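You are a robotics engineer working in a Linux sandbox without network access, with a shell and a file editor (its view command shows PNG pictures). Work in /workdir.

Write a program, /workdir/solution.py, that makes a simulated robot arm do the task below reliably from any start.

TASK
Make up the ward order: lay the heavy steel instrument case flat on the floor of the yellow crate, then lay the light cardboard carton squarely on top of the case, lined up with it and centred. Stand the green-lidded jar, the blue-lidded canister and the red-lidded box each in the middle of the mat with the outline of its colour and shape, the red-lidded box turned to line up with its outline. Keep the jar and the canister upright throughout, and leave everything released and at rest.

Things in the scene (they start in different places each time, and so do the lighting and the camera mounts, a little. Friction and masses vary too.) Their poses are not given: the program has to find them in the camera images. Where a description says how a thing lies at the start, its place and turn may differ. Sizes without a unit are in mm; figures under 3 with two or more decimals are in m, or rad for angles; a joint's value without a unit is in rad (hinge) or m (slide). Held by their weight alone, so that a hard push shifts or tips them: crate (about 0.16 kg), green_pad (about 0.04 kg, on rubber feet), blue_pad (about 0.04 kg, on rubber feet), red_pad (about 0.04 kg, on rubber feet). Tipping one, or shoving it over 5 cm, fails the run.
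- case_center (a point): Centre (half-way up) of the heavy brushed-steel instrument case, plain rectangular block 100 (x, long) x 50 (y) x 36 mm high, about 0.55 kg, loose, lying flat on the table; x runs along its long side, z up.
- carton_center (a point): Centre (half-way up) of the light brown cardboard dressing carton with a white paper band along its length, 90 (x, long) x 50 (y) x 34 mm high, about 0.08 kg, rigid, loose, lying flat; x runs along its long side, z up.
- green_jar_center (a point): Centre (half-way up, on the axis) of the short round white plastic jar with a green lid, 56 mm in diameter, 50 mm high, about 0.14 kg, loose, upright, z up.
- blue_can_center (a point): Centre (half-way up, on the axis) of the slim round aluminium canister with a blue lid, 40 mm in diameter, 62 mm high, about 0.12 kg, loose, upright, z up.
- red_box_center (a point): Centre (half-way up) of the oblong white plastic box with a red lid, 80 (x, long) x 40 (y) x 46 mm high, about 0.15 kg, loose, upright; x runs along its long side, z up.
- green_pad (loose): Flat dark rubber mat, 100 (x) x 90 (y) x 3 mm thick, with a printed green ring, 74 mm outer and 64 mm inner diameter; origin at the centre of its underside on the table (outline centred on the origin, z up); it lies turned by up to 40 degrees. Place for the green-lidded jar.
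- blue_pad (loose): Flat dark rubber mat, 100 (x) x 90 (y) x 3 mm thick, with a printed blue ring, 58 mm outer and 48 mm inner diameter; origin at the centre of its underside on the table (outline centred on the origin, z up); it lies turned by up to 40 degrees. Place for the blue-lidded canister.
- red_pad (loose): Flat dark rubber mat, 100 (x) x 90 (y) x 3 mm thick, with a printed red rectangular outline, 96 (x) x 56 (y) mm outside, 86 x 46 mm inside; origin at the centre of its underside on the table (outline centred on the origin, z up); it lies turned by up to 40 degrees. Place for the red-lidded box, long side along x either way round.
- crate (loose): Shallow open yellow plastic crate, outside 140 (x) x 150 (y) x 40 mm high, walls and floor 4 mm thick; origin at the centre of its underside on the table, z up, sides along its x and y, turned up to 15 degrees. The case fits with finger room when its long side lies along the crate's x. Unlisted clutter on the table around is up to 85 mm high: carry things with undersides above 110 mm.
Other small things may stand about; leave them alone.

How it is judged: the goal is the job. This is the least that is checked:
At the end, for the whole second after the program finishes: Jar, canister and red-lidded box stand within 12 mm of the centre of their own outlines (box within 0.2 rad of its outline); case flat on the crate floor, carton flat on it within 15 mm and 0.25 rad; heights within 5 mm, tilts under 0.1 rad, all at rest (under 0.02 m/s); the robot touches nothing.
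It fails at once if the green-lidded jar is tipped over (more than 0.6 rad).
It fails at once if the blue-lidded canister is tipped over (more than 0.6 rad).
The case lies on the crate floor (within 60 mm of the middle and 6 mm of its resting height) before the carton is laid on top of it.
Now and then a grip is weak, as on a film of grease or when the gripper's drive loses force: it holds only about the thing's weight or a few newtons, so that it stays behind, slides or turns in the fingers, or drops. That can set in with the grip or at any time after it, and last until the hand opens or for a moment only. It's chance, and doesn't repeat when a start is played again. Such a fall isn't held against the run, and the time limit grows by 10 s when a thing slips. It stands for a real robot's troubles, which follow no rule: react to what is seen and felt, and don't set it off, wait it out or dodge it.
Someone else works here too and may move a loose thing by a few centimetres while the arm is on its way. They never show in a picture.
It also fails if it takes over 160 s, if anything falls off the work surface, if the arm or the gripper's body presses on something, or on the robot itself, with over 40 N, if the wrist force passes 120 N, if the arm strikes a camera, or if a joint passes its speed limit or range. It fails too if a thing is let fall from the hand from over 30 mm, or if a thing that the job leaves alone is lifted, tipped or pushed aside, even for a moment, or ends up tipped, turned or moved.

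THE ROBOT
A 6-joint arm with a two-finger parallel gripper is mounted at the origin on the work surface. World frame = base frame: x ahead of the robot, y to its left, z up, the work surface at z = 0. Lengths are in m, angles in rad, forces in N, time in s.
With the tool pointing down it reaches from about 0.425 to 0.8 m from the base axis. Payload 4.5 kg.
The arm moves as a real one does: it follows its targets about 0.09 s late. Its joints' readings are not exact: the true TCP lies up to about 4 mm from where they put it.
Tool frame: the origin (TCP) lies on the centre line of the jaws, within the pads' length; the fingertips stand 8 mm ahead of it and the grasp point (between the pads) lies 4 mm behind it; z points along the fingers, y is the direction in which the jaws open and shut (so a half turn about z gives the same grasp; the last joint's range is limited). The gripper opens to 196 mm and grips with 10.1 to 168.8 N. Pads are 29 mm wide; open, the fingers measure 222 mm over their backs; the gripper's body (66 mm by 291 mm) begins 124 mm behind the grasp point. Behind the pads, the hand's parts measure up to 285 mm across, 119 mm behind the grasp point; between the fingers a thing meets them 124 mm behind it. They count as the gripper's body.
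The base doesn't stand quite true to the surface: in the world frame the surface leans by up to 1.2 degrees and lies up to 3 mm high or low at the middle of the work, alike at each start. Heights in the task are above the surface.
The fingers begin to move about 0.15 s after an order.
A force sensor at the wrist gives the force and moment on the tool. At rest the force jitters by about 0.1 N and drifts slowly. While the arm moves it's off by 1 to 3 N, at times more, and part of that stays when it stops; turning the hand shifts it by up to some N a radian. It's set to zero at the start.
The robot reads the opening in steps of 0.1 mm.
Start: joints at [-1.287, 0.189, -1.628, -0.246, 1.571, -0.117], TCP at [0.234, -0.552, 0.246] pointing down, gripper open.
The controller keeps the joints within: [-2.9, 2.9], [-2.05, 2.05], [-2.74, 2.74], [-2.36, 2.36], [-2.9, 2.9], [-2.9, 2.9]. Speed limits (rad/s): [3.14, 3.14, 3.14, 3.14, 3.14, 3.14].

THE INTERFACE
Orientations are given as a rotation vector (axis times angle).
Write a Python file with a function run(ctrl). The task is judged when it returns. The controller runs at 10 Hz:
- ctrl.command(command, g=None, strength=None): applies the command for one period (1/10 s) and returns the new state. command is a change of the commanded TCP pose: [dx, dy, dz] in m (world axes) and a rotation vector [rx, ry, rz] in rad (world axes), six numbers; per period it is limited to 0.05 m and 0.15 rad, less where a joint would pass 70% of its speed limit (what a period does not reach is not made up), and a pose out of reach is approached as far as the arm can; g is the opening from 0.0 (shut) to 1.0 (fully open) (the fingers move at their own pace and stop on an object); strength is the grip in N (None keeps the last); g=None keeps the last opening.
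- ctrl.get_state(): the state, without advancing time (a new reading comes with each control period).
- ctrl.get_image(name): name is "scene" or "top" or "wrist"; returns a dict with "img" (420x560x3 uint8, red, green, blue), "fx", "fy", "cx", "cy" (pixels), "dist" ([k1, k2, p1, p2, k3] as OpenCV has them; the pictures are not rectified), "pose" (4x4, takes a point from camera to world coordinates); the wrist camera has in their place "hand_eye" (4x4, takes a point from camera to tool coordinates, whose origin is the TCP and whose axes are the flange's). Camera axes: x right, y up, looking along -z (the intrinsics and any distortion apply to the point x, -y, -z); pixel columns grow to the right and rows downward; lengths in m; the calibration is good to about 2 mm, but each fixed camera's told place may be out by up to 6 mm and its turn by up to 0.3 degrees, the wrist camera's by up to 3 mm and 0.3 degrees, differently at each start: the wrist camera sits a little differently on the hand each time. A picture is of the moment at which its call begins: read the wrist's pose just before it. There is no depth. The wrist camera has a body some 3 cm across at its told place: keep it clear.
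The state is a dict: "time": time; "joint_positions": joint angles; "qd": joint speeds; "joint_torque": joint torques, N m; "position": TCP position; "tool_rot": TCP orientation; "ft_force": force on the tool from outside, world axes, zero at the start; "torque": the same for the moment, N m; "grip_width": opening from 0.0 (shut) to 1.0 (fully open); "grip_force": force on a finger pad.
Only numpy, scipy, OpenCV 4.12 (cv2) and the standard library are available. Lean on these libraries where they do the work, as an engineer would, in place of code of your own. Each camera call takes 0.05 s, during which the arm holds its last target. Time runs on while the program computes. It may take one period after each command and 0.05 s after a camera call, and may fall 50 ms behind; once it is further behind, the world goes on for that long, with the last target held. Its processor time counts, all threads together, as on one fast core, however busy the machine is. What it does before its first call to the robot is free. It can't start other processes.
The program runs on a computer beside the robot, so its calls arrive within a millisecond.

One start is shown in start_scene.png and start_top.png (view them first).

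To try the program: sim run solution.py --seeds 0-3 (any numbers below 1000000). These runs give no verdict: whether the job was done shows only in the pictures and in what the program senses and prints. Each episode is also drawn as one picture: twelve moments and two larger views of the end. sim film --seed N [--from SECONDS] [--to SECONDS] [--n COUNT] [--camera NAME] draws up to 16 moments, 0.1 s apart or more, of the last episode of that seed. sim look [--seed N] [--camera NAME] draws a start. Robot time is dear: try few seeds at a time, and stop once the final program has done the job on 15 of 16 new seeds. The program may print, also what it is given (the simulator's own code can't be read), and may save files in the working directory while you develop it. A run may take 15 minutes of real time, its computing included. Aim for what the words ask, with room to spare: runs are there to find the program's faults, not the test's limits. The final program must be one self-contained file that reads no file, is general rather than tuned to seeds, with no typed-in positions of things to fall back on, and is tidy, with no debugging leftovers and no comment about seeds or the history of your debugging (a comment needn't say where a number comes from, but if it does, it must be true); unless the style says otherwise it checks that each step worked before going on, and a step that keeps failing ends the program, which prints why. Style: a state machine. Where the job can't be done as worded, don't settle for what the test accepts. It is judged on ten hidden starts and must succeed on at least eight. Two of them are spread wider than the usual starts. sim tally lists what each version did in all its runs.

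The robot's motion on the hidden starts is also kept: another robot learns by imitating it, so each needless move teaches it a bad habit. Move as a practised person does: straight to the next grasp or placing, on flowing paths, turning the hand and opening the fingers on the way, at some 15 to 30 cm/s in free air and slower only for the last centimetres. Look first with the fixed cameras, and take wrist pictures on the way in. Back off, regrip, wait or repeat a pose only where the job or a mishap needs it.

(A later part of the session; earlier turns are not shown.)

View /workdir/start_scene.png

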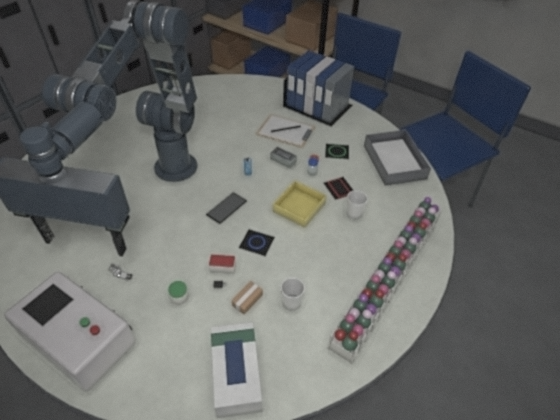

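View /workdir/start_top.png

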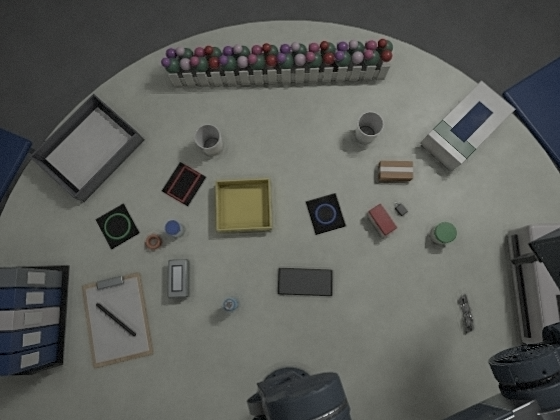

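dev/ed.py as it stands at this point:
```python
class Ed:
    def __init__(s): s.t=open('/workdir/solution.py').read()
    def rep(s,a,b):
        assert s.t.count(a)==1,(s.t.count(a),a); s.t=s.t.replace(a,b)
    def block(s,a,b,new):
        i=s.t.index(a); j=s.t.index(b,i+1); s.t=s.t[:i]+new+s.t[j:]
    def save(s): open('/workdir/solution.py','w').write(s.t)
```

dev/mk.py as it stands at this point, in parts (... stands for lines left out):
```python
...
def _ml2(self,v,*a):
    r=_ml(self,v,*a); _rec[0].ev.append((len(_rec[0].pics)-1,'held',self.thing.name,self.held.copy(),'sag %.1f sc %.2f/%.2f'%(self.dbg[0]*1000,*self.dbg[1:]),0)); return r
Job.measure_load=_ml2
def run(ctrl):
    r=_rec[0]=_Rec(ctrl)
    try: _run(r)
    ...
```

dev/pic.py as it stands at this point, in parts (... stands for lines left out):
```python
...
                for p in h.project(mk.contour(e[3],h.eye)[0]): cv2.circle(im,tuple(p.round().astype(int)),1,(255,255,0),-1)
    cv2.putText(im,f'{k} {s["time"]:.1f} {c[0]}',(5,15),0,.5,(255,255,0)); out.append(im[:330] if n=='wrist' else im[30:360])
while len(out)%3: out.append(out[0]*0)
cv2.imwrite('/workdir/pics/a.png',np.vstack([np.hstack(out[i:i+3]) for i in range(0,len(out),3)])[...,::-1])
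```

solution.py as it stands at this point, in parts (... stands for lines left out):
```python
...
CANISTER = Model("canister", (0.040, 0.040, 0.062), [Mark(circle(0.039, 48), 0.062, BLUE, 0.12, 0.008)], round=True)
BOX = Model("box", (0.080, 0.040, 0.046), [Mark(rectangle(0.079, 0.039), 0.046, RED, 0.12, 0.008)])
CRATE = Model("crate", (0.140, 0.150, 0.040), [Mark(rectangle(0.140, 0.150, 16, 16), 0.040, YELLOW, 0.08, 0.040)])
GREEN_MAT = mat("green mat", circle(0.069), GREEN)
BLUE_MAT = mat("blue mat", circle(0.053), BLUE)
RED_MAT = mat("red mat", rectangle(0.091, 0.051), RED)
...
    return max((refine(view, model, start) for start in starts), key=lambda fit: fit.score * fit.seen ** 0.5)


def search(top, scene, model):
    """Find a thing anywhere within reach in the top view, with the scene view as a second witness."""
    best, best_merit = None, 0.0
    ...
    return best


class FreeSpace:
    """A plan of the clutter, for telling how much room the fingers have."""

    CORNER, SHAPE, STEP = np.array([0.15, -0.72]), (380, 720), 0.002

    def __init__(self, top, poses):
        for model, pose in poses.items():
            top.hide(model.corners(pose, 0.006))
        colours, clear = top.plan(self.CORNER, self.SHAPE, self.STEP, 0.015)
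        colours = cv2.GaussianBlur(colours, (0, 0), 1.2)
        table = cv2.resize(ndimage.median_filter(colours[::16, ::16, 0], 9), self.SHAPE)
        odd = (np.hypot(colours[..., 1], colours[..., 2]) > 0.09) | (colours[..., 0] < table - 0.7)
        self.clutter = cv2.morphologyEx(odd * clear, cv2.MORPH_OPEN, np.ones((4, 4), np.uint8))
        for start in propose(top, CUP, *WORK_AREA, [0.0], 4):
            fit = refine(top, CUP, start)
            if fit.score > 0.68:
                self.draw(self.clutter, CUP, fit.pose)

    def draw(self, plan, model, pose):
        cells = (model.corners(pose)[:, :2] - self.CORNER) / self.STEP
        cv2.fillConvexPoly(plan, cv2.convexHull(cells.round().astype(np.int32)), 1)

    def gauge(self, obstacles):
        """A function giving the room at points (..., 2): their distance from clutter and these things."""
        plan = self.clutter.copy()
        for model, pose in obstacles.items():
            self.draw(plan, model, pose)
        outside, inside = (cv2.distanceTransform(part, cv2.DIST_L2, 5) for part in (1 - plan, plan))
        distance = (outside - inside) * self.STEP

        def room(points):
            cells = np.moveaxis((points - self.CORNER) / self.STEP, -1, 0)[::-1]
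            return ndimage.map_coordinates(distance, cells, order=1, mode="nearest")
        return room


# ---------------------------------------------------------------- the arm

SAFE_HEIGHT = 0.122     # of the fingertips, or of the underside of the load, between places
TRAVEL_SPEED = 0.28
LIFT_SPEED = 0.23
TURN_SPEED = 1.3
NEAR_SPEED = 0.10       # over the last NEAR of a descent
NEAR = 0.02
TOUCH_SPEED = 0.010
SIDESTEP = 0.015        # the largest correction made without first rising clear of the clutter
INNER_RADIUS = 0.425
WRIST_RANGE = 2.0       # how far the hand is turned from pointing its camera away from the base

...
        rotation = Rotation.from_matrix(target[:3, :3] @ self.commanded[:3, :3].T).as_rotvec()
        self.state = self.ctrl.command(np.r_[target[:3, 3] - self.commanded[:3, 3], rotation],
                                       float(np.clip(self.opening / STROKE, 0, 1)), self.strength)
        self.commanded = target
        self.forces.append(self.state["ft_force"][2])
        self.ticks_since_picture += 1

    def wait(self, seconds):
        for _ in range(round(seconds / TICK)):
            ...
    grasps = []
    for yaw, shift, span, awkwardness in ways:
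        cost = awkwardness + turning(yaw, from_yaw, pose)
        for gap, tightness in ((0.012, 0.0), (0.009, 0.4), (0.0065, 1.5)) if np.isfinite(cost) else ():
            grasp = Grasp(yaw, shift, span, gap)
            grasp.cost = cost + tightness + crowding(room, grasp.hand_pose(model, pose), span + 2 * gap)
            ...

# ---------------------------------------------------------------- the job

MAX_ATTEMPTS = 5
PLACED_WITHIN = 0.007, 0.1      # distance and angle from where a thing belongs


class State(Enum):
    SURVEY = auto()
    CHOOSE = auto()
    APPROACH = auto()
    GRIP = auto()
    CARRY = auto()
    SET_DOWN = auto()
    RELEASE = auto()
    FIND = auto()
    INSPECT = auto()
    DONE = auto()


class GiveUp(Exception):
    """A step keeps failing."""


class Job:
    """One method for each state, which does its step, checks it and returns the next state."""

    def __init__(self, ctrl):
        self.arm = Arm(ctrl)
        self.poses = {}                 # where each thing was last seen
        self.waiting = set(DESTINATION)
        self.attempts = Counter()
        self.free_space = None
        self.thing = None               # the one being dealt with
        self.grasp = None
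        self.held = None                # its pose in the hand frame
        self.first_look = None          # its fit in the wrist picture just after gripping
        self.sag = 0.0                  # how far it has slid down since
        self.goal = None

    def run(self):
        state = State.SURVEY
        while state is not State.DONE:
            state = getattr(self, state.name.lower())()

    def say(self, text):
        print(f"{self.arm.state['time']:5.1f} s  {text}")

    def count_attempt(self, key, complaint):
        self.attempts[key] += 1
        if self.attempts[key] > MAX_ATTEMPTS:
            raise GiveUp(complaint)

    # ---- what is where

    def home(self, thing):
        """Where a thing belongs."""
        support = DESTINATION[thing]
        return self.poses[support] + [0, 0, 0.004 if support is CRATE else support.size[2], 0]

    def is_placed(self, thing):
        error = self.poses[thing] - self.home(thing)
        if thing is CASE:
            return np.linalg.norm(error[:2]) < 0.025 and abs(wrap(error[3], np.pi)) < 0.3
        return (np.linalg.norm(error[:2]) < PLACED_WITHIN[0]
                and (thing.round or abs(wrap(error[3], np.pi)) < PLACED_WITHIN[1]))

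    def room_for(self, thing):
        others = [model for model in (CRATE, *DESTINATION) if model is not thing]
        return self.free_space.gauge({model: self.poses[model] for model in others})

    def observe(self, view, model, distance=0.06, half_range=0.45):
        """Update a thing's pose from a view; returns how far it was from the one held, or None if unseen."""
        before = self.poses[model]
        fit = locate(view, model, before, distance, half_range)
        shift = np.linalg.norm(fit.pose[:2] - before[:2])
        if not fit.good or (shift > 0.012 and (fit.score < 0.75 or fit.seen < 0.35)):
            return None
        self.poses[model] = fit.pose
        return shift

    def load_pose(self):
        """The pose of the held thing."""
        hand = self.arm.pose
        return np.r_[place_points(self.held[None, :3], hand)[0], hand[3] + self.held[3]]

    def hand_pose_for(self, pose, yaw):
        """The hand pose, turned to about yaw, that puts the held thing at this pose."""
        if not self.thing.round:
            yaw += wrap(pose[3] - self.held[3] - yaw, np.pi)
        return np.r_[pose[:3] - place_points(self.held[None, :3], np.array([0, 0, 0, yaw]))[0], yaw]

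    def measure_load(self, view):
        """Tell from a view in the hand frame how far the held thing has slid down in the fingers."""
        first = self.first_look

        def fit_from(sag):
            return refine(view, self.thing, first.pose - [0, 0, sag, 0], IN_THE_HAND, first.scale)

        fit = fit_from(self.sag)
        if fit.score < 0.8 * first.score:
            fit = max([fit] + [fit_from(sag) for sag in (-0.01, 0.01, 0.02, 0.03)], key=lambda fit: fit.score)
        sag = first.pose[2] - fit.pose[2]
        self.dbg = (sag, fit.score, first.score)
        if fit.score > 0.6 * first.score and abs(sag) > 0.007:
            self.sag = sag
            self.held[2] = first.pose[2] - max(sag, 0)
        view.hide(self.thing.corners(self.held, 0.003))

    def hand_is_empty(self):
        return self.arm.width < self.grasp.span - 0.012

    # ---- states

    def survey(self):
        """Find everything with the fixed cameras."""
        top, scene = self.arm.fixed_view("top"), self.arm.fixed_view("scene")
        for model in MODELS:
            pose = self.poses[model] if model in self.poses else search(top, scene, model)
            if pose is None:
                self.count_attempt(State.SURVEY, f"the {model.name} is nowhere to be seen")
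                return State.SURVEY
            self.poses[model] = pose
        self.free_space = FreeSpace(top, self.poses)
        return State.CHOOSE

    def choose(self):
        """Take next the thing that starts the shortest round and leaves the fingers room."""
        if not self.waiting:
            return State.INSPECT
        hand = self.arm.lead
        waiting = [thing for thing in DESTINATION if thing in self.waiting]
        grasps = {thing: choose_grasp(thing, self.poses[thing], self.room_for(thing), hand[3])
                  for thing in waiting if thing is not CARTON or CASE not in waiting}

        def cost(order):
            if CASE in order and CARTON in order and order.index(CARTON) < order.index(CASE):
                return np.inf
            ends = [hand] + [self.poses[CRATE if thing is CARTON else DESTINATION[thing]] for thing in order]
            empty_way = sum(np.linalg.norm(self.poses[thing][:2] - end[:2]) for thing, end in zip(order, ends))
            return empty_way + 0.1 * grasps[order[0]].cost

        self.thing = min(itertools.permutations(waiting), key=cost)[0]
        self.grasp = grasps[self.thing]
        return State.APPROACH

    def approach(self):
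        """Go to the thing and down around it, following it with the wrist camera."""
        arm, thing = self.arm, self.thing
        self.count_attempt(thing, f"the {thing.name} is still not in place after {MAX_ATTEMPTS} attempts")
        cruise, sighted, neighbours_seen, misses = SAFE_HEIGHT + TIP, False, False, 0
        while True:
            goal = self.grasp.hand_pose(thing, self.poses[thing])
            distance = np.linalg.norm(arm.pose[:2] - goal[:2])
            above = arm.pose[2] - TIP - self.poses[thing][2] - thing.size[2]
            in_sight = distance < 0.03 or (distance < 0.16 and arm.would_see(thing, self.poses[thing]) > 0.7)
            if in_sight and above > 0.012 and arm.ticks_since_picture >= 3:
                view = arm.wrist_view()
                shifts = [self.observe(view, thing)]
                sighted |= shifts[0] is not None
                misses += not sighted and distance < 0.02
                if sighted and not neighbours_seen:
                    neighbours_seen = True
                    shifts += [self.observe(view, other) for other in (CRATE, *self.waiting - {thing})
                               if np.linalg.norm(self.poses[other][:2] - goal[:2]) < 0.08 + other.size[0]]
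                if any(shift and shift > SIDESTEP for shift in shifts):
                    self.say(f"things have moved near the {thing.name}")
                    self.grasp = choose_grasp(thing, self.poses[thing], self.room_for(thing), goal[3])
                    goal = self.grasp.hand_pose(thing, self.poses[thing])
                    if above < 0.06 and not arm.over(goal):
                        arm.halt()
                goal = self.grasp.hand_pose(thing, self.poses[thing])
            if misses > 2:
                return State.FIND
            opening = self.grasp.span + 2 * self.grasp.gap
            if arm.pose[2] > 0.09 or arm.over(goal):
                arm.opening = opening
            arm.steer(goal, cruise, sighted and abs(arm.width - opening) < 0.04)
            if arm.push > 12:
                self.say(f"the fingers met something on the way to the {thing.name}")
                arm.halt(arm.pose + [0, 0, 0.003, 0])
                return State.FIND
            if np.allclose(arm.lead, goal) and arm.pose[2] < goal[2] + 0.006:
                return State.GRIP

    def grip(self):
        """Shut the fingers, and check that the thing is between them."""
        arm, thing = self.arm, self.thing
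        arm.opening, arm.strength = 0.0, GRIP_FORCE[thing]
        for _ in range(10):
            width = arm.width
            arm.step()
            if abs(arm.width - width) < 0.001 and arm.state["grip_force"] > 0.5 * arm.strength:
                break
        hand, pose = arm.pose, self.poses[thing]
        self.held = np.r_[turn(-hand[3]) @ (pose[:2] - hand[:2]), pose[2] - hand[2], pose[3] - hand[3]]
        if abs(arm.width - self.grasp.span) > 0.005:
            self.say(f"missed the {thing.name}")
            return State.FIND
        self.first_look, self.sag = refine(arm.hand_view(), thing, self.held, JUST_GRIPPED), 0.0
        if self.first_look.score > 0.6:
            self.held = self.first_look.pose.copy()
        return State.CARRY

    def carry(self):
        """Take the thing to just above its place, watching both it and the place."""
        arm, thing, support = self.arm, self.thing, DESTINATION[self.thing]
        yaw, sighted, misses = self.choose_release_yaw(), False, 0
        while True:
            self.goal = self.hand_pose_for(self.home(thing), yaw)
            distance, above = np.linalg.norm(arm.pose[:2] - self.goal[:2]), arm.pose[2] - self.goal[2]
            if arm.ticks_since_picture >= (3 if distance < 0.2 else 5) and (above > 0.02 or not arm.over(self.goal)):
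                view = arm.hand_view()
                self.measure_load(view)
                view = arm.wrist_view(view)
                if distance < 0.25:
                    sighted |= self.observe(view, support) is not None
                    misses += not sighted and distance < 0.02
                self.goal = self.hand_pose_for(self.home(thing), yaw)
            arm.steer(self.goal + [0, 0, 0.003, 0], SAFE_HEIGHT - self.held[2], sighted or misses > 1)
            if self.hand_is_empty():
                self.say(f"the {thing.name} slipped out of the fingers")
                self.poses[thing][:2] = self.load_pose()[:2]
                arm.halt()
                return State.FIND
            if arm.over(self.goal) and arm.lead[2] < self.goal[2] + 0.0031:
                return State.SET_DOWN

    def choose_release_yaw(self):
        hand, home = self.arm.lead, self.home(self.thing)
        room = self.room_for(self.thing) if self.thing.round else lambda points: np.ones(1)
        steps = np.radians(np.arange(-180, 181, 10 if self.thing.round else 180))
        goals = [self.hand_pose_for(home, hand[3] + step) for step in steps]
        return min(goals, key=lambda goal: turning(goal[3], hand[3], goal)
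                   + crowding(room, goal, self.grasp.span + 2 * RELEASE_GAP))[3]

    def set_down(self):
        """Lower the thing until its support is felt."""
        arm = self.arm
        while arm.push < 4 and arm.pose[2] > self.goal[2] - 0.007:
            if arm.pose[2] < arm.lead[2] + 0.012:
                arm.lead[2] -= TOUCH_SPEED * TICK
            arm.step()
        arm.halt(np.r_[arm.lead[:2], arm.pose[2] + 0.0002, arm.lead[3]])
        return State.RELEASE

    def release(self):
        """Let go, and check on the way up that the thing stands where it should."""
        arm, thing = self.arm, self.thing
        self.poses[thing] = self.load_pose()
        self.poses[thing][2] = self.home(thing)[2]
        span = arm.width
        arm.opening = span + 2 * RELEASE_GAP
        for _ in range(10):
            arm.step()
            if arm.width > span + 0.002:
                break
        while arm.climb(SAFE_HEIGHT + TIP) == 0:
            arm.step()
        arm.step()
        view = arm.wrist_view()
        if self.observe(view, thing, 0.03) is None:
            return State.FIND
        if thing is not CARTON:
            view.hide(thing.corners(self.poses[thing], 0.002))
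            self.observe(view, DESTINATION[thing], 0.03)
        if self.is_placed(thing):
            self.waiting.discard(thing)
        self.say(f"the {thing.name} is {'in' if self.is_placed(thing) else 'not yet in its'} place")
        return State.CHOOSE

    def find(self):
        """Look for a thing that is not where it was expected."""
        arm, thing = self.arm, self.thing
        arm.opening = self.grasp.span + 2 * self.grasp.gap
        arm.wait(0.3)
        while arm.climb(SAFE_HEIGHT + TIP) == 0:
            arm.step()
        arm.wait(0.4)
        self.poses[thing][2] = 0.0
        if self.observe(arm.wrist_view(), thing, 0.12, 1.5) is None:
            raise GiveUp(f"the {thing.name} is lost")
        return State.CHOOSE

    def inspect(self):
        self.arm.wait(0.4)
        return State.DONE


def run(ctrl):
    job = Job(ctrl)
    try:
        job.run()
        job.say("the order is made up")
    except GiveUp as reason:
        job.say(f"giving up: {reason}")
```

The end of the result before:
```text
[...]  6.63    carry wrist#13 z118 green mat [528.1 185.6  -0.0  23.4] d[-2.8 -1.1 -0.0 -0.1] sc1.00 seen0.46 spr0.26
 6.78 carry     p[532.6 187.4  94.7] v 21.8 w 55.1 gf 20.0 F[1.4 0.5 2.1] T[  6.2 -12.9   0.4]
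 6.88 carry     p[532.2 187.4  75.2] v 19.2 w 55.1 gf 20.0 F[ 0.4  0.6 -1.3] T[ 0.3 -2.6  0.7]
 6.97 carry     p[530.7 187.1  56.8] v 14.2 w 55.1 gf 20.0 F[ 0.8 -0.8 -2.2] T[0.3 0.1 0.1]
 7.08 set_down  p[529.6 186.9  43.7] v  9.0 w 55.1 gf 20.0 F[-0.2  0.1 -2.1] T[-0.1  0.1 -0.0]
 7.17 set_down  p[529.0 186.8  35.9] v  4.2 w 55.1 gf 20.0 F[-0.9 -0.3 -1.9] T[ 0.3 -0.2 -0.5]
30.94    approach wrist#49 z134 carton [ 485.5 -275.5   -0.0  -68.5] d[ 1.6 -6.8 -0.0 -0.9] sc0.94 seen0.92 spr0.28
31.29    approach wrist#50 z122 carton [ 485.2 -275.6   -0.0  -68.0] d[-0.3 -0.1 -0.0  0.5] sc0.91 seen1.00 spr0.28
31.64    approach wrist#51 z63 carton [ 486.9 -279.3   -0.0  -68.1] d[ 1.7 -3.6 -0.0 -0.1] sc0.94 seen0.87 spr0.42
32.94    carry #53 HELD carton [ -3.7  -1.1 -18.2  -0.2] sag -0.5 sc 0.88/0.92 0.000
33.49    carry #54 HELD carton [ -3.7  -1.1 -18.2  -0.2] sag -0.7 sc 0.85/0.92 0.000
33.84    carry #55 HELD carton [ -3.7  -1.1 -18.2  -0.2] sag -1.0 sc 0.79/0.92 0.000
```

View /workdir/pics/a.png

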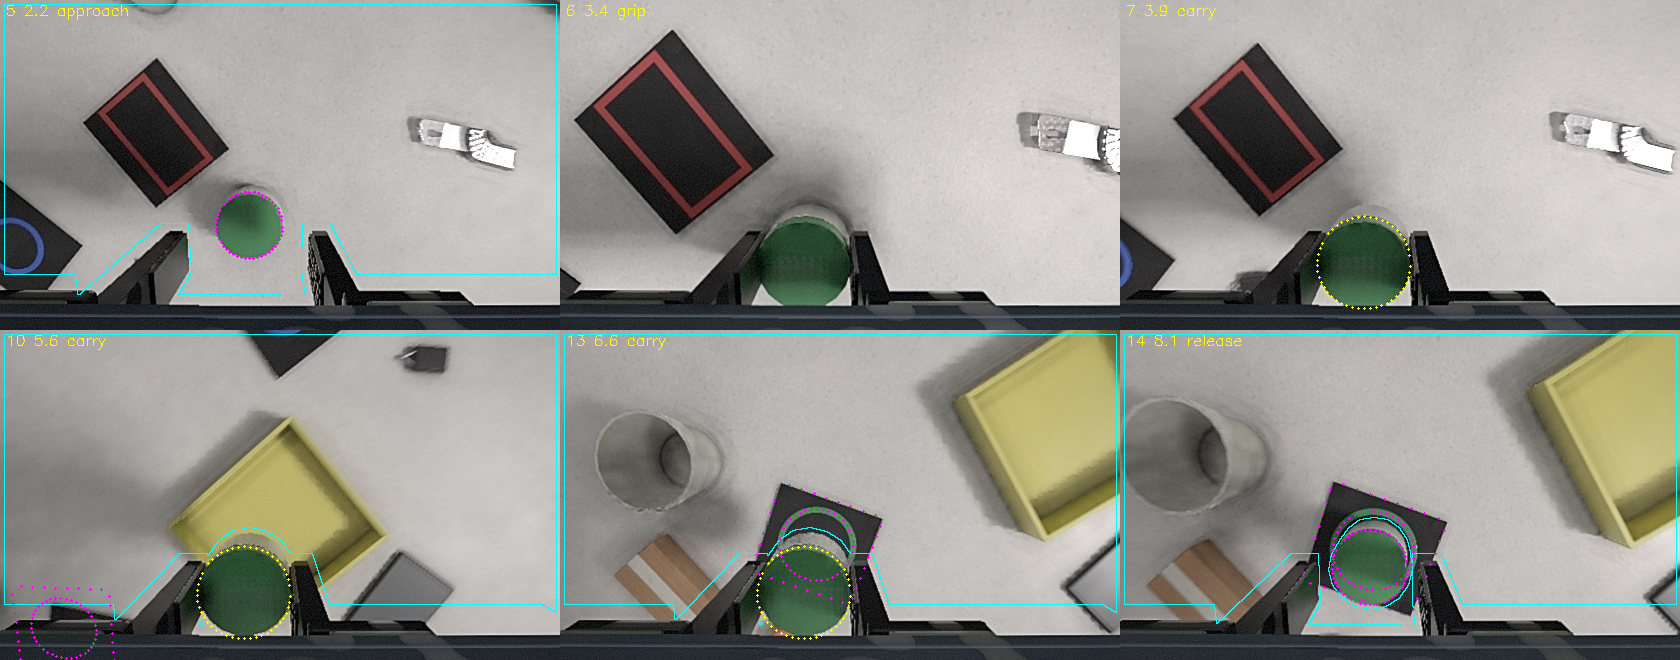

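```bash
cd /workdir; python3 - <<'E'
import sys; sys.path.insert(0,'dev')
from ed import Ed
e=Ed()
e.block('def search(','class FreeSpace','''def isolation(view, model, pose):
    """For a round lid: 1 if its colour is strong in the middle and absent all round it, 0 if not."""
    ring = np.c_[circle(model.size[0], 24)[0], np.zeros(24)]
    points = pose[:3] + [0, 0, model.size[2]] + np.array([0.3 * ring, 1.6 * ring])
    inside, outside = view.sample(points)[0] @ model.marks[0].colour
    return np.clip(1 - np.percentile(outside, 85) / max(inside.mean(), 0.05), 0, 1)


def search(top, scene, model):
    """Find a thing anywhere within reach in the top view, with the scene view as a second witness."""
    best, best_merit = None, 0.0
    for start in propose(top, model, *WORK_AREA, yaws_about(model, 0.0, 0.45 if model is CRATE else 1.5), 6):
        fit = refine(top, model, propose(top, model, start, (0.015, 0.015), yaws_about(model, start[3], 0.15), 1)[0])
        merit = fit.score * (isolation(top, model, fit.pose) ** 0.5 if model.round else 1.0)
        if merit < 0.7 or not fit.good:
            continue
        witness = refine(scene, model, propose(scene, model, fit.pose, (0.02, 0.02), [fit.pose[3]], 1)[0])
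        merit = merit * fit.seen + 0.3 * witness.score
        if merit > best_merit:
            best, best_merit = fit.pose, merit
        if merit > 1.1:
            break
    return best


''')
e.block('class FreeSpace','# ------','''class FreeSpace:
    """A plan of the clutter, for telling how much room the fingers have."""

    SHAPE, STEP = (380, 720), 0.002

    def __init__(self, top, poses):
        self.corner = np.array([0.15, -0.72])
        for model, pose in poses.items():
            top.hide(model.corners(pose, 0.006))
        colours, clear = top.plan(self.corner, self.SHAPE, self.STEP, 0.015)
        colours = cv2.GaussianBlur(colours, (0, 0), 1.2)
        table = cv2.resize(ndimage.percentile_filter(colours[::16, ::16, 0], 65, 9), self.SHAPE)
        odd = (np.hypot(colours[..., 1], colours[..., 2]) > 0.09) | (colours[..., 0] < table - 0.65)
        self.clutter = cv2.morphologyEx(odd * clear, cv2.MORPH_OPEN, np.ones((4, 4), np.uint8))
        cups = []
        for start in propose(top, CUP, *WORK_AREA, [0.0], 4):
            fit = refine(top, CUP, start)
            if fit.score > 0.68 and all(np.linalg.norm(fit.pose - cup) > CUP.size[0] for cup in cups):
                cups.append(fit.pose)
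                self.draw(self.clutter, CUP, fit.pose)

    def draw(self, plan, model, pose):
        cells = (model.corners(pose)[:, :2] - self.corner) / self.STEP
        outline = cv2.convexHull(cells.round().astype(np.int32))
        cv2.drawContours(plan, [outline], 0, 1, 2 if model is CRATE else cv2.FILLED)

    def gauge(self, obstacles):
        """A function giving the room at points (..., 2): their distance from clutter and these things."""
        plan = self.clutter.copy()
        for model, pose in obstacles.items():
            self.draw(plan, model, pose)
        outside, inside = (cv2.distanceTransform(part, cv2.DIST_L2, 5) for part in (1 - plan, plan))
        distance = (outside - inside) * self.STEP

        def room(points):
            cells = np.moveaxis((points - self.corner) / self.STEP, -1, 0)[::-1]
            return ndimage.map_coordinates(distance, cells, order=1, mode="nearest")
        return room


''')
e.rep('''        self.commanded = target
''','''        self.commanded = target
        if np.ptp(self.trail, axis=0).max() == 0 and np.linalg.norm(self.state["position"] - target[:3, 3]) > 0.004:
            self.commanded = self.tool()    # the controller has cut an order short, and won't make it up
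''')
e.rep('((0.012, 0.0), (0.009, 0.4), (0.0065, 1.5))','((0.010, 0.0), (0.008, 0.3), (0.006, 1.2))')
e.t=e.t[:e.t.index('MAX_ATTEMPTS = 5')]+'''MAX_ATTEMPTS = 5
STEP_TIME = 15.0                # the longest that any one step may take
PLACED_WITHIN = 0.007, 0.1      # distance and angle from where a thing belongs
HOVER = 0.003                   # height from which a thing is lowered by feel


class State(Enum):
    SURVEY = auto()
    CHOOSE = auto()
    APPROACH = auto()
    GRIP = auto()
    CARRY = auto()
    PUT_BACK = auto()
    SET_DOWN = auto()
    RELEASE = auto()
    FIND = auto()
    INSPECT = auto()
    DONE = auto()


class GiveUp(Exception):
    """A step keeps failing."""


class Layout:
    """Where each thing was last seen, and the room between the things."""

    def __init__(self, poses, free_space):
        self.poses, self.free_space = poses, free_space
        self.unconfirmed = set(poses)   # not yet seen with the wrist camera
        self.offsets = []               # of the wrist camera's findings from the top camera's
        self.bias = np.zeros(2)

    def observe(self, view, model, distance=0.06, half_range=0.45, ignore=0.0):
        """Update a thing's pose from a wrist view; returns how far off it was, or None if it isn't seen."""
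        before = self.poses[model]
        fit = locate(view, model, before, distance, half_range)
        offset = fit.pose[:2] - before[:2]
        shift = np.linalg.norm(offset)
        if not fit.good or (shift > 0.012 and (fit.score < 0.75 or fit.seen < 0.35)):
            return None
        if shift >= ignore:
            self.poses[model] = fit.pose
        if model in self.unconfirmed:
            self.unconfirmed.remove(model)
            if shift < 0.014:
                self.correct_survey(offset)
        if model is CRATE and shift > 0.008 and self.poses[CASE][2] > 0:
            self.poses[CASE][:2] += offset
        return shift

    def correct_survey(self, offset):
        """Move all that only the top camera has seen by that camera's error, as known so far."""
        self.offsets.append(self.bias + offset)
        change = np.median(self.offsets, axis=0) - self.bias
        self.bias += change
        self.free_space.corner += change
        for model in self.unconfirmed:
            self.poses[model][:2] += change

    def home(self, thing):
        """Where a thing belongs."""
        support = DESTINATION[thing]
        return self.poses[support] + [0, 0, CRATE_FLOOR if support is CRATE else support.size[2], 0]

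    def level_under(self, thing):
        """The height of what lies under a thing's centre."""
        levels = [0.0]
        for model in (GREEN_MAT, BLUE_MAT, RED_MAT, CRATE, CASE):
            pose = self.poses[model]
            offset = turn(-pose[3]) @ (self.poses[thing] - pose)[:2]
            if model is not thing and np.all(np.abs(offset) < np.array(model.size[:2]) / 2):
                levels.append(pose[2] + (CRATE_FLOOR if model is CRATE else model.size[2]))
        return max(levels)

    def is_placed(self, thing):
        error = self.poses[thing] - self.home(thing)
        distance, angle = (0.02, 0.25) if thing is CASE else PLACED_WITHIN
        return (np.linalg.norm(error[:2]) < distance and abs(error[2]) < 0.002
                and (thing.round or abs(wrap(error[3], np.pi)) < angle))

    def room_around(self, thing, level):
        """The gauge of room for fingers that hold this thing while it stands at this level."""
        tips = level + GRIP_HEIGHT[thing] - TIP
        return self.free_space.gauge({model: pose for model, pose in self.poses.items()
                                      if model is not thing and pose[2] + model.size[2] > tips - 0.004})

    def grasp_for(self, thing, from_yaw):
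        pose = self.poses[thing]
        return choose_grasp(thing, pose, self.room_around(thing, pose[2]), from_yaw)


class Load:
    """The thing in the hand: its pose in the hand frame, and whether it has slipped."""

    def __init__(self, thing, expected, view):
        self.thing = thing
        self.reference = refine(view, thing, expected, JUST_GRIPPED)
        self.pose = self.reference.pose if self.reference.score > 0.6 else expected
        self.sag = 0.0          # how far it has slid down in the fingers
        self.slipped = False

    def watch(self, view):
        """Measure the sag in a view in the hand frame, and mark the load there as standing in the way."""
        reference = self.reference

        def fit_from(sag):
            return refine(view, self.thing, reference.pose - [0, 0, sag, 0], IN_THE_HAND, reference.scale)

        fit = fit_from(self.sag)
        if fit.score < 0.8 * reference.score:
            fit = max([fit] + [fit_from(sag) for sag in (0.01, 0.02, 0.03)], key=lambda fit: fit.score)
        sag = reference.pose[2] - fit.pose[2]
        if fit.score > 0.6 * reference.score and sag > (0.003 if self.slipped else 0.008):
            self.sag, self.slipped = min(sag, self.thing.size[2]), True
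        view.hide(self.thing.corners(self.pose - [0, 0, self.sag, 0], 0.003))

    def carried_by(self, hand):
        """Its pose when the hand has this one."""
        return np.r_[place_points(self.pose[None, :3], hand)[0], hand[3] + self.pose[3]]

    def hand_pose(self, pose, yaw):
        """The hand pose, turned to about yaw, that gives it this pose."""
        if not self.thing.round:
            yaw += wrap(pose[3] - self.pose[3] - yaw, np.pi)
        return np.r_[pose[:3] - self.carried_by(np.array([0, 0, 0, yaw]))[:3], yaw]


class Job:
    """One method for each state, which does its step, checks it and returns the next state."""

    def __init__(self, ctrl):
        self.arm = Arm(ctrl)
        self.layout = None
        self.waiting = set(DESTINATION)
        self.attempts = Counter()
        self.thing = None       # the one being dealt with
        self.just_found = None  # a thing that the wrist camera has just found again
        self.grasp = None
        self.load = None
        self.goal = None        # hand pose at which the load is to touch down

    def run(self):
        state = State.SURVEY
        while state is not State.DONE:
            state = getattr(self, state.name.lower())()

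    def say(self, text):
        print(f"{self.arm.state['time']:5.1f} s  {text}")

    def count_attempt(self, what):
        self.attempts[what] += 1
        if self.attempts[what] > MAX_ATTEMPTS:
            raise GiveUp(f"failed {MAX_ATTEMPTS} times to {what}")

    def periods(self, what):
        """Loop over the control periods of a step, which must end in good time."""
        yield from range(round(STEP_TIME / TICK))
        raise GiveUp(f"could not {what} the {self.thing.name} within {STEP_TIME:.0f} s")

    def hand_is_empty(self):
        return self.arm.width < self.grasp.span - 0.012

    def open_fingers(self):
        """Open them a little, and wait until they have let go."""
        self.arm.opening = max(self.arm.width, self.grasp.span) + 2 * RELEASE_GAP
        for _ in self.periods("let go of"):
            self.arm.step()
            if self.arm.width > self.arm.opening - 1.6 * RELEASE_GAP:
                return

    def survey(self):
        """Find everything with the fixed cameras."""
        top, scene = self.arm.fixed_view("top"), self.arm.fixed_view("scene")
        poses = {}
        for model in MODELS:
            poses[model] = search(top, scene, model)
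            if poses[model] is None:
                poses[model] = search(scene, top, model)
            if poses[model] is None:
                self.count_attempt(f"find the {model.name}")
                return State.SURVEY
        self.layout = Layout(poses, FreeSpace(top, poses))
        return State.CHOOSE

    def choose(self):
        """Take next the thing that starts the shortest round and leaves the fingers room."""
        if not self.waiting:
            return State.INSPECT
        hand, poses = self.arm.lead, self.layout.poses
        waiting = [thing for thing in DESTINATION if thing in self.waiting]
        grasps = {thing: self.layout.grasp_for(thing, hand[3])
                  for thing in waiting if thing is not CARTON or CASE not in waiting}

        def cost(order):
            if CASE in order and CARTON in order and order.index(CARTON) < order.index(CASE):
                return np.inf
            ends = [hand] + [poses[CRATE if thing is CARTON else DESTINATION[thing]] for thing in order]
            empty_way = sum(np.linalg.norm(poses[thing][:2] - end[:2]) for thing, end in zip(order, ends))
            return empty_way + 0.1 * grasps[order[0]].cost

        self.thing = self.thing if self.thing in grasps else min(itertools.permutations(waiting), key=cost)[0]
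        self.grasp = grasps[self.thing]
        return State.APPROACH

    def approach(self):
        """Go to the thing and down around it, following it and its neighbours with the wrist camera."""
        arm, layout, thing = self.arm, self.layout, self.thing
        self.count_attempt(f"bring the {thing.name} to its place")
        sighted, self.just_found = self.just_found is thing, None
        neighbours = [other for other in (CRATE, *DESTINATION) if other in self.waiting - {thing} or other is CRATE]
        misses = 0
        for _ in self.periods("reach"):
            goal = self.grasp.hand_pose(thing, layout.poses[thing])
            distance = np.linalg.norm(arm.pose[:2] - goal[:2])
            above = arm.pose[2] - TIP - layout.poses[thing][2] - thing.size[2]
            in_sight = distance < 0.03 or (distance < 0.16 and arm.would_see(thing, layout.poses[thing]) > 0.7)
            if in_sight and above > 0.012 and arm.ticks_since_picture >= 3:
                view = arm.wrist_view()
                # From close up the fingers hide part of the thing: only a real move counts then.
                shifts = [layout.observe(view, thing, ignore=0.006 if sighted and above < 0.04 else 0.0)]
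                sighted |= shifts[0] is not None
                misses += not sighted and distance < 0.02
                for other in list(neighbours):
                    pose = layout.poses[other]
                    if np.linalg.norm(pose[:2] - goal[:2]) < 0.08 + other.size[0] and arm.would_see(other, pose) > 0.7:
                        neighbours.remove(other)
                        shifts.append(layout.observe(view, other))
                if any(shift and shift > 0.008 for shift in shifts):
                    self.grasp = layout.grasp_for(thing, goal[3])
                goal = self.grasp.hand_pose(thing, layout.poses[thing])
                if above < 0.04 and np.linalg.norm(goal[:2] - arm.lead[:2]) > self.grasp.gap:
                    arm.halt()
            if misses > 1:
                return State.FIND
            opening = self.grasp.span + 2 * self.grasp.gap
            if arm.pose[2] > CLUTTER_HEIGHT + TIP or arm.over(goal):
                arm.opening = opening
            arm.steer(goal, SAFE_HEIGHT + TIP, sighted and abs(arm.width - opening) < 0.04)
            if arm.push > 12:
                self.say(f"the fingers met something on the way to the {thing.name}")
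                arm.halt(arm.pose)
                arm.lead[2] = SAFE_HEIGHT + TIP
                return State.FIND
            if np.allclose(arm.lead, goal) and arm.pose[2] < goal[2] + 0.006:
                return State.GRIP

    def grip(self):
        """Shut the fingers, and check that the thing is between them."""
        arm, thing = self.arm, self.thing
        arm.opening, arm.strength = 0.0, GRIP_FORCE[thing]
        for _ in range(8):
            arm.step()
            if arm.state["grip_force"] > 0.7 * arm.strength or self.hand_is_empty():
                break
        if abs(arm.width - self.grasp.span) > 0.005:
            self.say(f"missed the {thing.name}")
            return State.FIND
        hand, pose = arm.pose, self.layout.poses[thing]
        expected = np.r_[turn(-hand[3]) @ (pose[:2] - hand[:2]), pose[2] - hand[2], pose[3] - hand[3]]
        self.load, self.goal = Load(thing, expected, arm.hand_view()), hand
        self.layout.poses[thing] = self.load.carried_by(hand)
        return State.CARRY

    def carry(self):
        """Take the thing to just above its place, watching both it and the place."""
        arm, layout, thing, load = self.arm, self.layout, self.thing, self.load
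        origin, yaw, sighted, misses = self.goal, self.release_yaw(), False, 0
        for period in self.periods("carry"):
            goal = load.hand_pose(layout.home(thing), yaw)
            distance, above = np.linalg.norm(arm.pose[:2] - goal[:2]), arm.pose[2] - goal[2]
            due = arm.ticks_since_picture >= (3 if period <= 3 or distance < 0.2 or load.slipped else 6)
            if due and (above > 0.02 or not arm.over(goal)):
                view = arm.hand_view()
                load.watch(view)
                if distance < 0.25:
                    seen = self.watch_place(arm.wrist_view(view))
                    sighted |= seen and distance < 0.2
                    misses += not sighted and distance < 0.02
                goal = load.hand_pose(layout.home(thing), yaw)
            hover = goal + [0, 0, HOVER + (load.sag + 0.008 if load.slipped else 0.0), 0]
            arm.steer(hover, SAFE_HEIGHT - load.pose[2] + load.sag, sighted or misses > 1)
            load.slipped |= arm.state["grip_force"] < 0.8 * arm.strength
            if self.hand_is_empty():
                return self.dropped()
            if load.slipped and np.linalg.norm(arm.pose[:2] - origin[:2]) < 0.004 and not arm.over(goal):
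                self.goal = origin
                return State.PUT_BACK
            if arm.over(goal) and arm.lead[2] < hover[2] + 1e-4:
                self.goal = goal
                return State.SET_DOWN

    def watch_place(self, view):
        """Follow what the thing is to be put on. The carton may hide the case, but not the crate round it."""
        support = DESTINATION[self.thing]
        return (self.layout.observe(view, support) is not None
                or support is CASE and self.layout.observe(view, CRATE) is not None)

    def release_yaw(self):
        """The turn of the hand at the thing's place: the least that leaves the fingers room."""
        hand, home = self.arm.lead, self.layout.home(self.thing)
        room = self.layout.room_around(self.thing, home[2])
        steps = np.radians(np.arange(-180, 181, 10 if self.thing.round else 180))
        goals = [self.load.hand_pose(home, hand[3] + step) for step in steps]
        return min(goals, key=lambda goal: turning(goal[3], hand[3], goal)
                   + crowding(room, goal, self.grasp.span + 2 * RELEASE_GAP))[3]

    def dropped(self):
        self.say(f"the {self.thing.name} slipped out of the fingers")
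        self.layout.poses[self.thing][:2] = self.load.carried_by(self.arm.pose)[:2]
        return State.FIND

    def put_back(self):
        """The grip has gone weak before the thing has left its spot: stand it there again and regrip."""
        arm, load = self.arm, self.load
        self.say(f"the grip on the {self.thing.name} is weak")
        self.count_attempt(f"get a firm grip on the {self.thing.name}")
        arm.halt(np.r_[self.goal[:2], arm.pose[2], self.goal[3]])
        for _ in self.periods("put back"):
            if arm.pose[2] < self.goal[2] + 0.002 or (arm.push > 6 and arm.pose[2] < self.goal[2] + 0.035):
                break
            arm.climb(self.goal[2], speed=NEAR_SPEED if arm.lead[2] > self.goal[2] + load.sag + NEAR else 0.04)
            arm.step()
            if self.hand_is_empty():
                arm.halt()
                return self.dropped()
        arm.halt(np.r_[self.goal[:2], arm.pose[2], self.goal[3]])
        self.open_fingers()
        while arm.pose[2] > self.goal[2] + 0.003 and arm.push < 12:
            arm.climb(self.goal[2], speed=NEAR_SPEED)
            arm.step()
        return State.GRIP

    def set_down(self):
        """Lower the thing until its support is felt, or until it must be resting on it."""
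        arm = self.arm
        for _ in self.periods("set down"):
            height = arm.pose[2] - self.goal[2]
            if (arm.push > 4 and arm.pose[2] < arm.lead[2] + 0.012) or arm.push > 10 or height < -0.005:
                break
            if arm.pose[2] < arm.lead[2] + 0.012:
                arm.lead[2] -= TOUCH_SPEED * TICK * (2 if arm.lead[2] > self.goal[2] + HOVER + 0.001 else 1)
            arm.step()
            if self.hand_is_empty():
                arm.halt()
                return self.dropped()
        arm.halt(np.r_[arm.lead[:2], arm.pose[2] + 0.0002, arm.lead[3]])
        return State.RELEASE

    def release(self):
        """Let go, and check on the way up that the thing stands where it should."""
        arm, layout, thing = self.arm, self.layout, self.thing
        layout.poses[thing] = self.load.carried_by(np.r_[arm.pose[:2], self.goal[2], arm.pose[3]])
        self.open_fingers()
        clear = max(SAFE_HEIGHT + TIP, arm.lead[2] + 0.085)
        while arm.lead[2] < clear:
            arm.climb(clear + 1e-6)
            arm.step()
        view = arm.wrist_view()
        if layout.observe(view, thing, 0.03) is None:
            return State.FIND
        view.hide(thing.corners(layout.poses[thing], 0.002))
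        layout.observe(view, DESTINATION[thing], 0.03, ignore=0.006 if thing is CARTON else 0.0)
        return self.take_stock()

    def take_stock(self):
        placed = self.layout.is_placed(self.thing)
        if placed:
            self.waiting.discard(self.thing)
        self.say(f"the {self.thing.name} is {'in' if placed else 'not yet in its'} place")
        return State.CHOOSE

    def find(self):
        """Look for a thing that is not where it was expected: from here, from above, then from afar."""
        arm, layout, thing = self.arm, self.layout, self.thing
        arm.opening = self.grasp.span + 2 * self.grasp.gap
        arm.wait(0.4)
        for attempt in range(4):
            if attempt:
                if attempt > 1:
                    self.search_from_afar(stand_aside=attempt > 2)
                self.go_and_look(layout.poses[thing][:2] - 0.04 * turn(arm.lead[3])[:, 0])
            view = arm.wrist_view()
            layout.poses[thing][2] = layout.level_under(thing)
            if layout.observe(view, thing, 0.2 if attempt else 0.08, 1.5) is not None:
                layout.poses[thing][2] = layout.level_under(thing)
                if layout.observe(view, thing, 0.02) is not None:
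                    self.just_found = thing
                    return self.take_stock()
        raise GiveUp(f"the {thing.name} is nowhere to be seen standing the right way up")

    def go_and_look(self, point):
        """Bring the hand to rest well above a point, or as near to it as the arm reaches."""
        arm = self.arm
        point = point * np.clip(np.linalg.norm(point), INNER_RADIUS, OUTER_RADIUS) / np.linalg.norm(point)
        goal = np.r_[point, SAFE_HEIGHT + 0.07, np.clip(arm.lead[3], bearing(point) - 1.5, bearing(point) + 1.5)]
        for _ in self.periods("get a view of"):
            arm.steer(goal, goal[2], may_descend=False)
            if np.linalg.norm(arm.pose - goal) < 0.02:
                return

    def search_from_afar(self, stand_aside):
        """Look for the thing with the fixed cameras, which the arm may first have to make way for."""
        arm, poses = self.arm, self.layout.poses
        if stand_aside:
            side = -1 if poses[self.thing][1] > 0 else 1
            self.go_and_look(0.5 * turn(bearing(poses[self.thing]) + side * 0.9)[:, 0])
        pose = search(arm.fixed_view("top"), arm.fixed_view("scene"), self.thing)
        if pose is not None:
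            poses[self.thing] = pose

    def inspect(self):
        """Check with the fixed cameras that nothing has been shifted since it was put in its place."""
        self.arm.wait(0.4)
        views, poses = [self.arm.fixed_view("top"), self.arm.fixed_view("scene")], self.layout.poses
        for thing in {CARTON, JAR, CANISTER, BOX} - {self.thing}:
            base = CRATE if thing is CARTON else DESTINATION[thing]
            for view in views:
                fit = locate(view, thing, poses[thing], 0.06, 0.45)
                view.hide(thing.corners(fit.pose))
                base_fit = locate(view, base, poses[base], 0.06, 0.3)
                if all(each.good and each.score > 0.8 and each.seen > 0.5 for each in (fit, base_fit)):
                    shift = (fit.pose - poses[thing] - base_fit.pose + poses[base])[:2]
                    if np.linalg.norm(shift) > 0.011:
                        self.say(f"the {thing.name} has been shifted")
                        poses[thing][:2] += shift
                        self.waiting.add(thing)
                    break
        return State.CHOOSE if self.waiting else State.DONE


def run(ctrl):
    job = Job(ctrl)
    try:
        job.run()
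        job.say("the order is made up")
    except GiveUp as reason:
        job.say(f"giving up: {reason}")
'''
e.rep('INNER_RADIUS = 0.425','INNER_RADIUS, OUTER_RADIUS = 0.425, 0.78')
e.rep('SAFE_HEIGHT = 0.122 ','CLUTTER_HEIGHT = 0.085\nSAFE_HEIGHT = 0.122 ')
e.rep('GREEN_MAT = mat(','CRATE_FLOOR = 0.004\nGREEN_MAT = mat(')
e.rep('''                arm.halt(arm.pose)
                arm.lead[2] = SAFE_HEIGHT + TIP
''','''                arm.halt(arm.pose + [0, 0, 0.002, 0])
                self.go_and_look(goal[:2])
''')
e.save()
s=open('dev/mk.py').read()
a=s.index('_ml=Job');b=s.index('def run(ctrl)')
s=s[:a]+'''_ml=Load.watch
def _ml2(self,v):
    _ml(self,v); _rec[0].ev.append((len(_rec[0].pics)-1,'held',self.thing.name,self.pose-[0,0,self.sag,0],'sag %.1f %s ref %.2f'%(self.sag*1000,self.slipped,self.reference.score),0))
Load.watch=_ml2
'''+s[b:]
open('dev/mk.py','w').write(s)
E
cat > dev/t7.py <<'E'
import sys,pickle,time,glob,re; sys.path.insert(0,'/workdir')
from solution import *
res=pickle.load(open('/workdir/data/res.pkl','rb'))
out=[]
for i in range(24):
    d=pickle.load(open(f'/workdir/data/start{i}.pkl','rb'))
    class C:
        get_state=lambda s:d['state']; get_image=lambda s,n:d[n]
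    j=Job(C());t=time.process_time();j.survey();t1=time.process_time();j.choose();L=j.layout
    top=j.arm.fixed_view('top')
    iso=[[round(float(isolation(top,m,f.pose)**.5*f.score),2) for p in propose(top,m,*WORK_AREA,[0],4) for f in [refine(top,m,p)]] for m in (JAR,CANISTER)]
    print(i,round(t1-t,2),[m.name for m in MODELS if np.linalg.norm(L.poses[m][:2]-res[i,m.name][0][:2])>.005],iso,[(m.name,round(g.shift*1000),g.span,g.gap,round(float(g.cost),1)) for m in DESTINATION for g in [L.grasp_for(m,bearing(L.poses[m]))] if g.gap<.01 or g.shift or g.cost>1.2])
    im=L.free_space.clutter*200
    for m,p in L.poses.items():
        t=np.zeros_like(im);L.free_space.draw(t,m,p);im[t>0]=90
    out.append(cv2.resize(im.T[::-1,::-1],None,fx=.6,fy=.6))
cv2.imwrite('/workdir/pics/a.png',np.vstack([np.hstack(out[i*4:i*4+4]) for i in range(6)]))
E
python3 dev/t7.py
```

View /workdir/pics/a.png

```text
0 2.56 [] [[0.99, 0.0, 0.0, 0.35], [1.0, 0.22, 0.26, 0.29]] []
1 1.44 [] [[0.99, 0.0, 0.24, 0.25], [0.98, 0.26, 0.24, 0.0]] []
2 1.32 [] [[0.99, 0.23, 0.0, 0.25], [0.99, 0.23, 0.42, 0.0]] []
3 2.35 [] [[0.98, 0.0, 0.0, 0.0], [0.99, 0.21, 0.18, 0.0]] []
4 2.21 [] [[0.99, 0.0, 0.0, 0.0], [0.98, 0.7, 0.27, 0.25]] []
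5 1.71 [] [[0.98, 0.0, 0.0, 0.41], [0.98, 0.22, 0.52, 0.0]] []
6 1.67 [] [[0.98, 0.0, 0.0, 0.0], [0.97, 0.29, 0.26, 0.57]] [('case', 0, 0.05, 0.008, 0.7)]
7 1.49 [] [[0.99, 0.0, 0.0, 0.0], [0.98, 0.22, 0.2, 0.0]] []
8 1.61 [] [[0.98, 0.0, 0.0, 0.0], [0.98, 0.64, 0.26, 0.16]] []
9 1.25 [] [[0.99, 0.0, 0.0, 0.0], [0.98, 0.28, 0.06, 0.48]] [('box', 0, 0.04, 0.008, 1.3)]
10 2.18 [] [[1.0, 0.0, 0.0, 0.0], [0.97, 0.49, 0.23, 0.0]] []
11 1.37 [] [[1.0, 0.0, 0.21, 0.28], [0.97, 0.7, 0.25, 0.2]] [('case', 0, 0.05, 0.008, 2.0)]
12 1.25 [] [[1.0, 0.36, 0.0, 0.36], [0.96, 0.65, 0.0, 0.23]] []
13 1.27 [] [[0.98, 0.0, 0.0, 0.0], [0.87, 0.22, 0.21, 0.25]] []
14 1.25 [] [[0.99, 0.0, 0.0, 0.0], [0.97, 0.63, 0.25, 0.19]] []
15 1.21 [] [[0.99, 0.33, 0.0, 0.0], [0.98, 0.45, 0.18, 0.0]] []
16 1.39 [] [[0.99, 0.0, 0.0, 0.0], [0.98, 0.72, 0.28, 0.27]] []
17 1.54 [] [[0.98, 0.0, 0.0, 0.35], [0.97, 0.21, 0.22, 0.0]] []
18 1.44 [] [[0.99, 0.0, 0.0, 0.0], [0.99, 0.11, 0.54, 0.0]] []
19 1.99 [] [[0.97, 0.0, 0.0, 0.0], [0.97, 0.59, 0.22, 0.22]] []
20 2.18 [] [[0.98, 0.28, 0.0, 0.0], [1.0, 0.66, 0.13, 0.11]] []
21 2.38 [] [[1.0, 0.0, 0.0, 0.0], [0.97, 0.19, 0.2, 0.38]] []
22 2.3 [] [[0.98, 0.0, 0.0, 0.0], [0.99, 0.18, 0.18, 0.0]] []
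23 1.9 [] [[0.99, 0.0, 0.0, 0.0], [0.98, 0.65, 0.0, 0.12]] [('case', 8, 0.05, 0.008, 1.4)]
```

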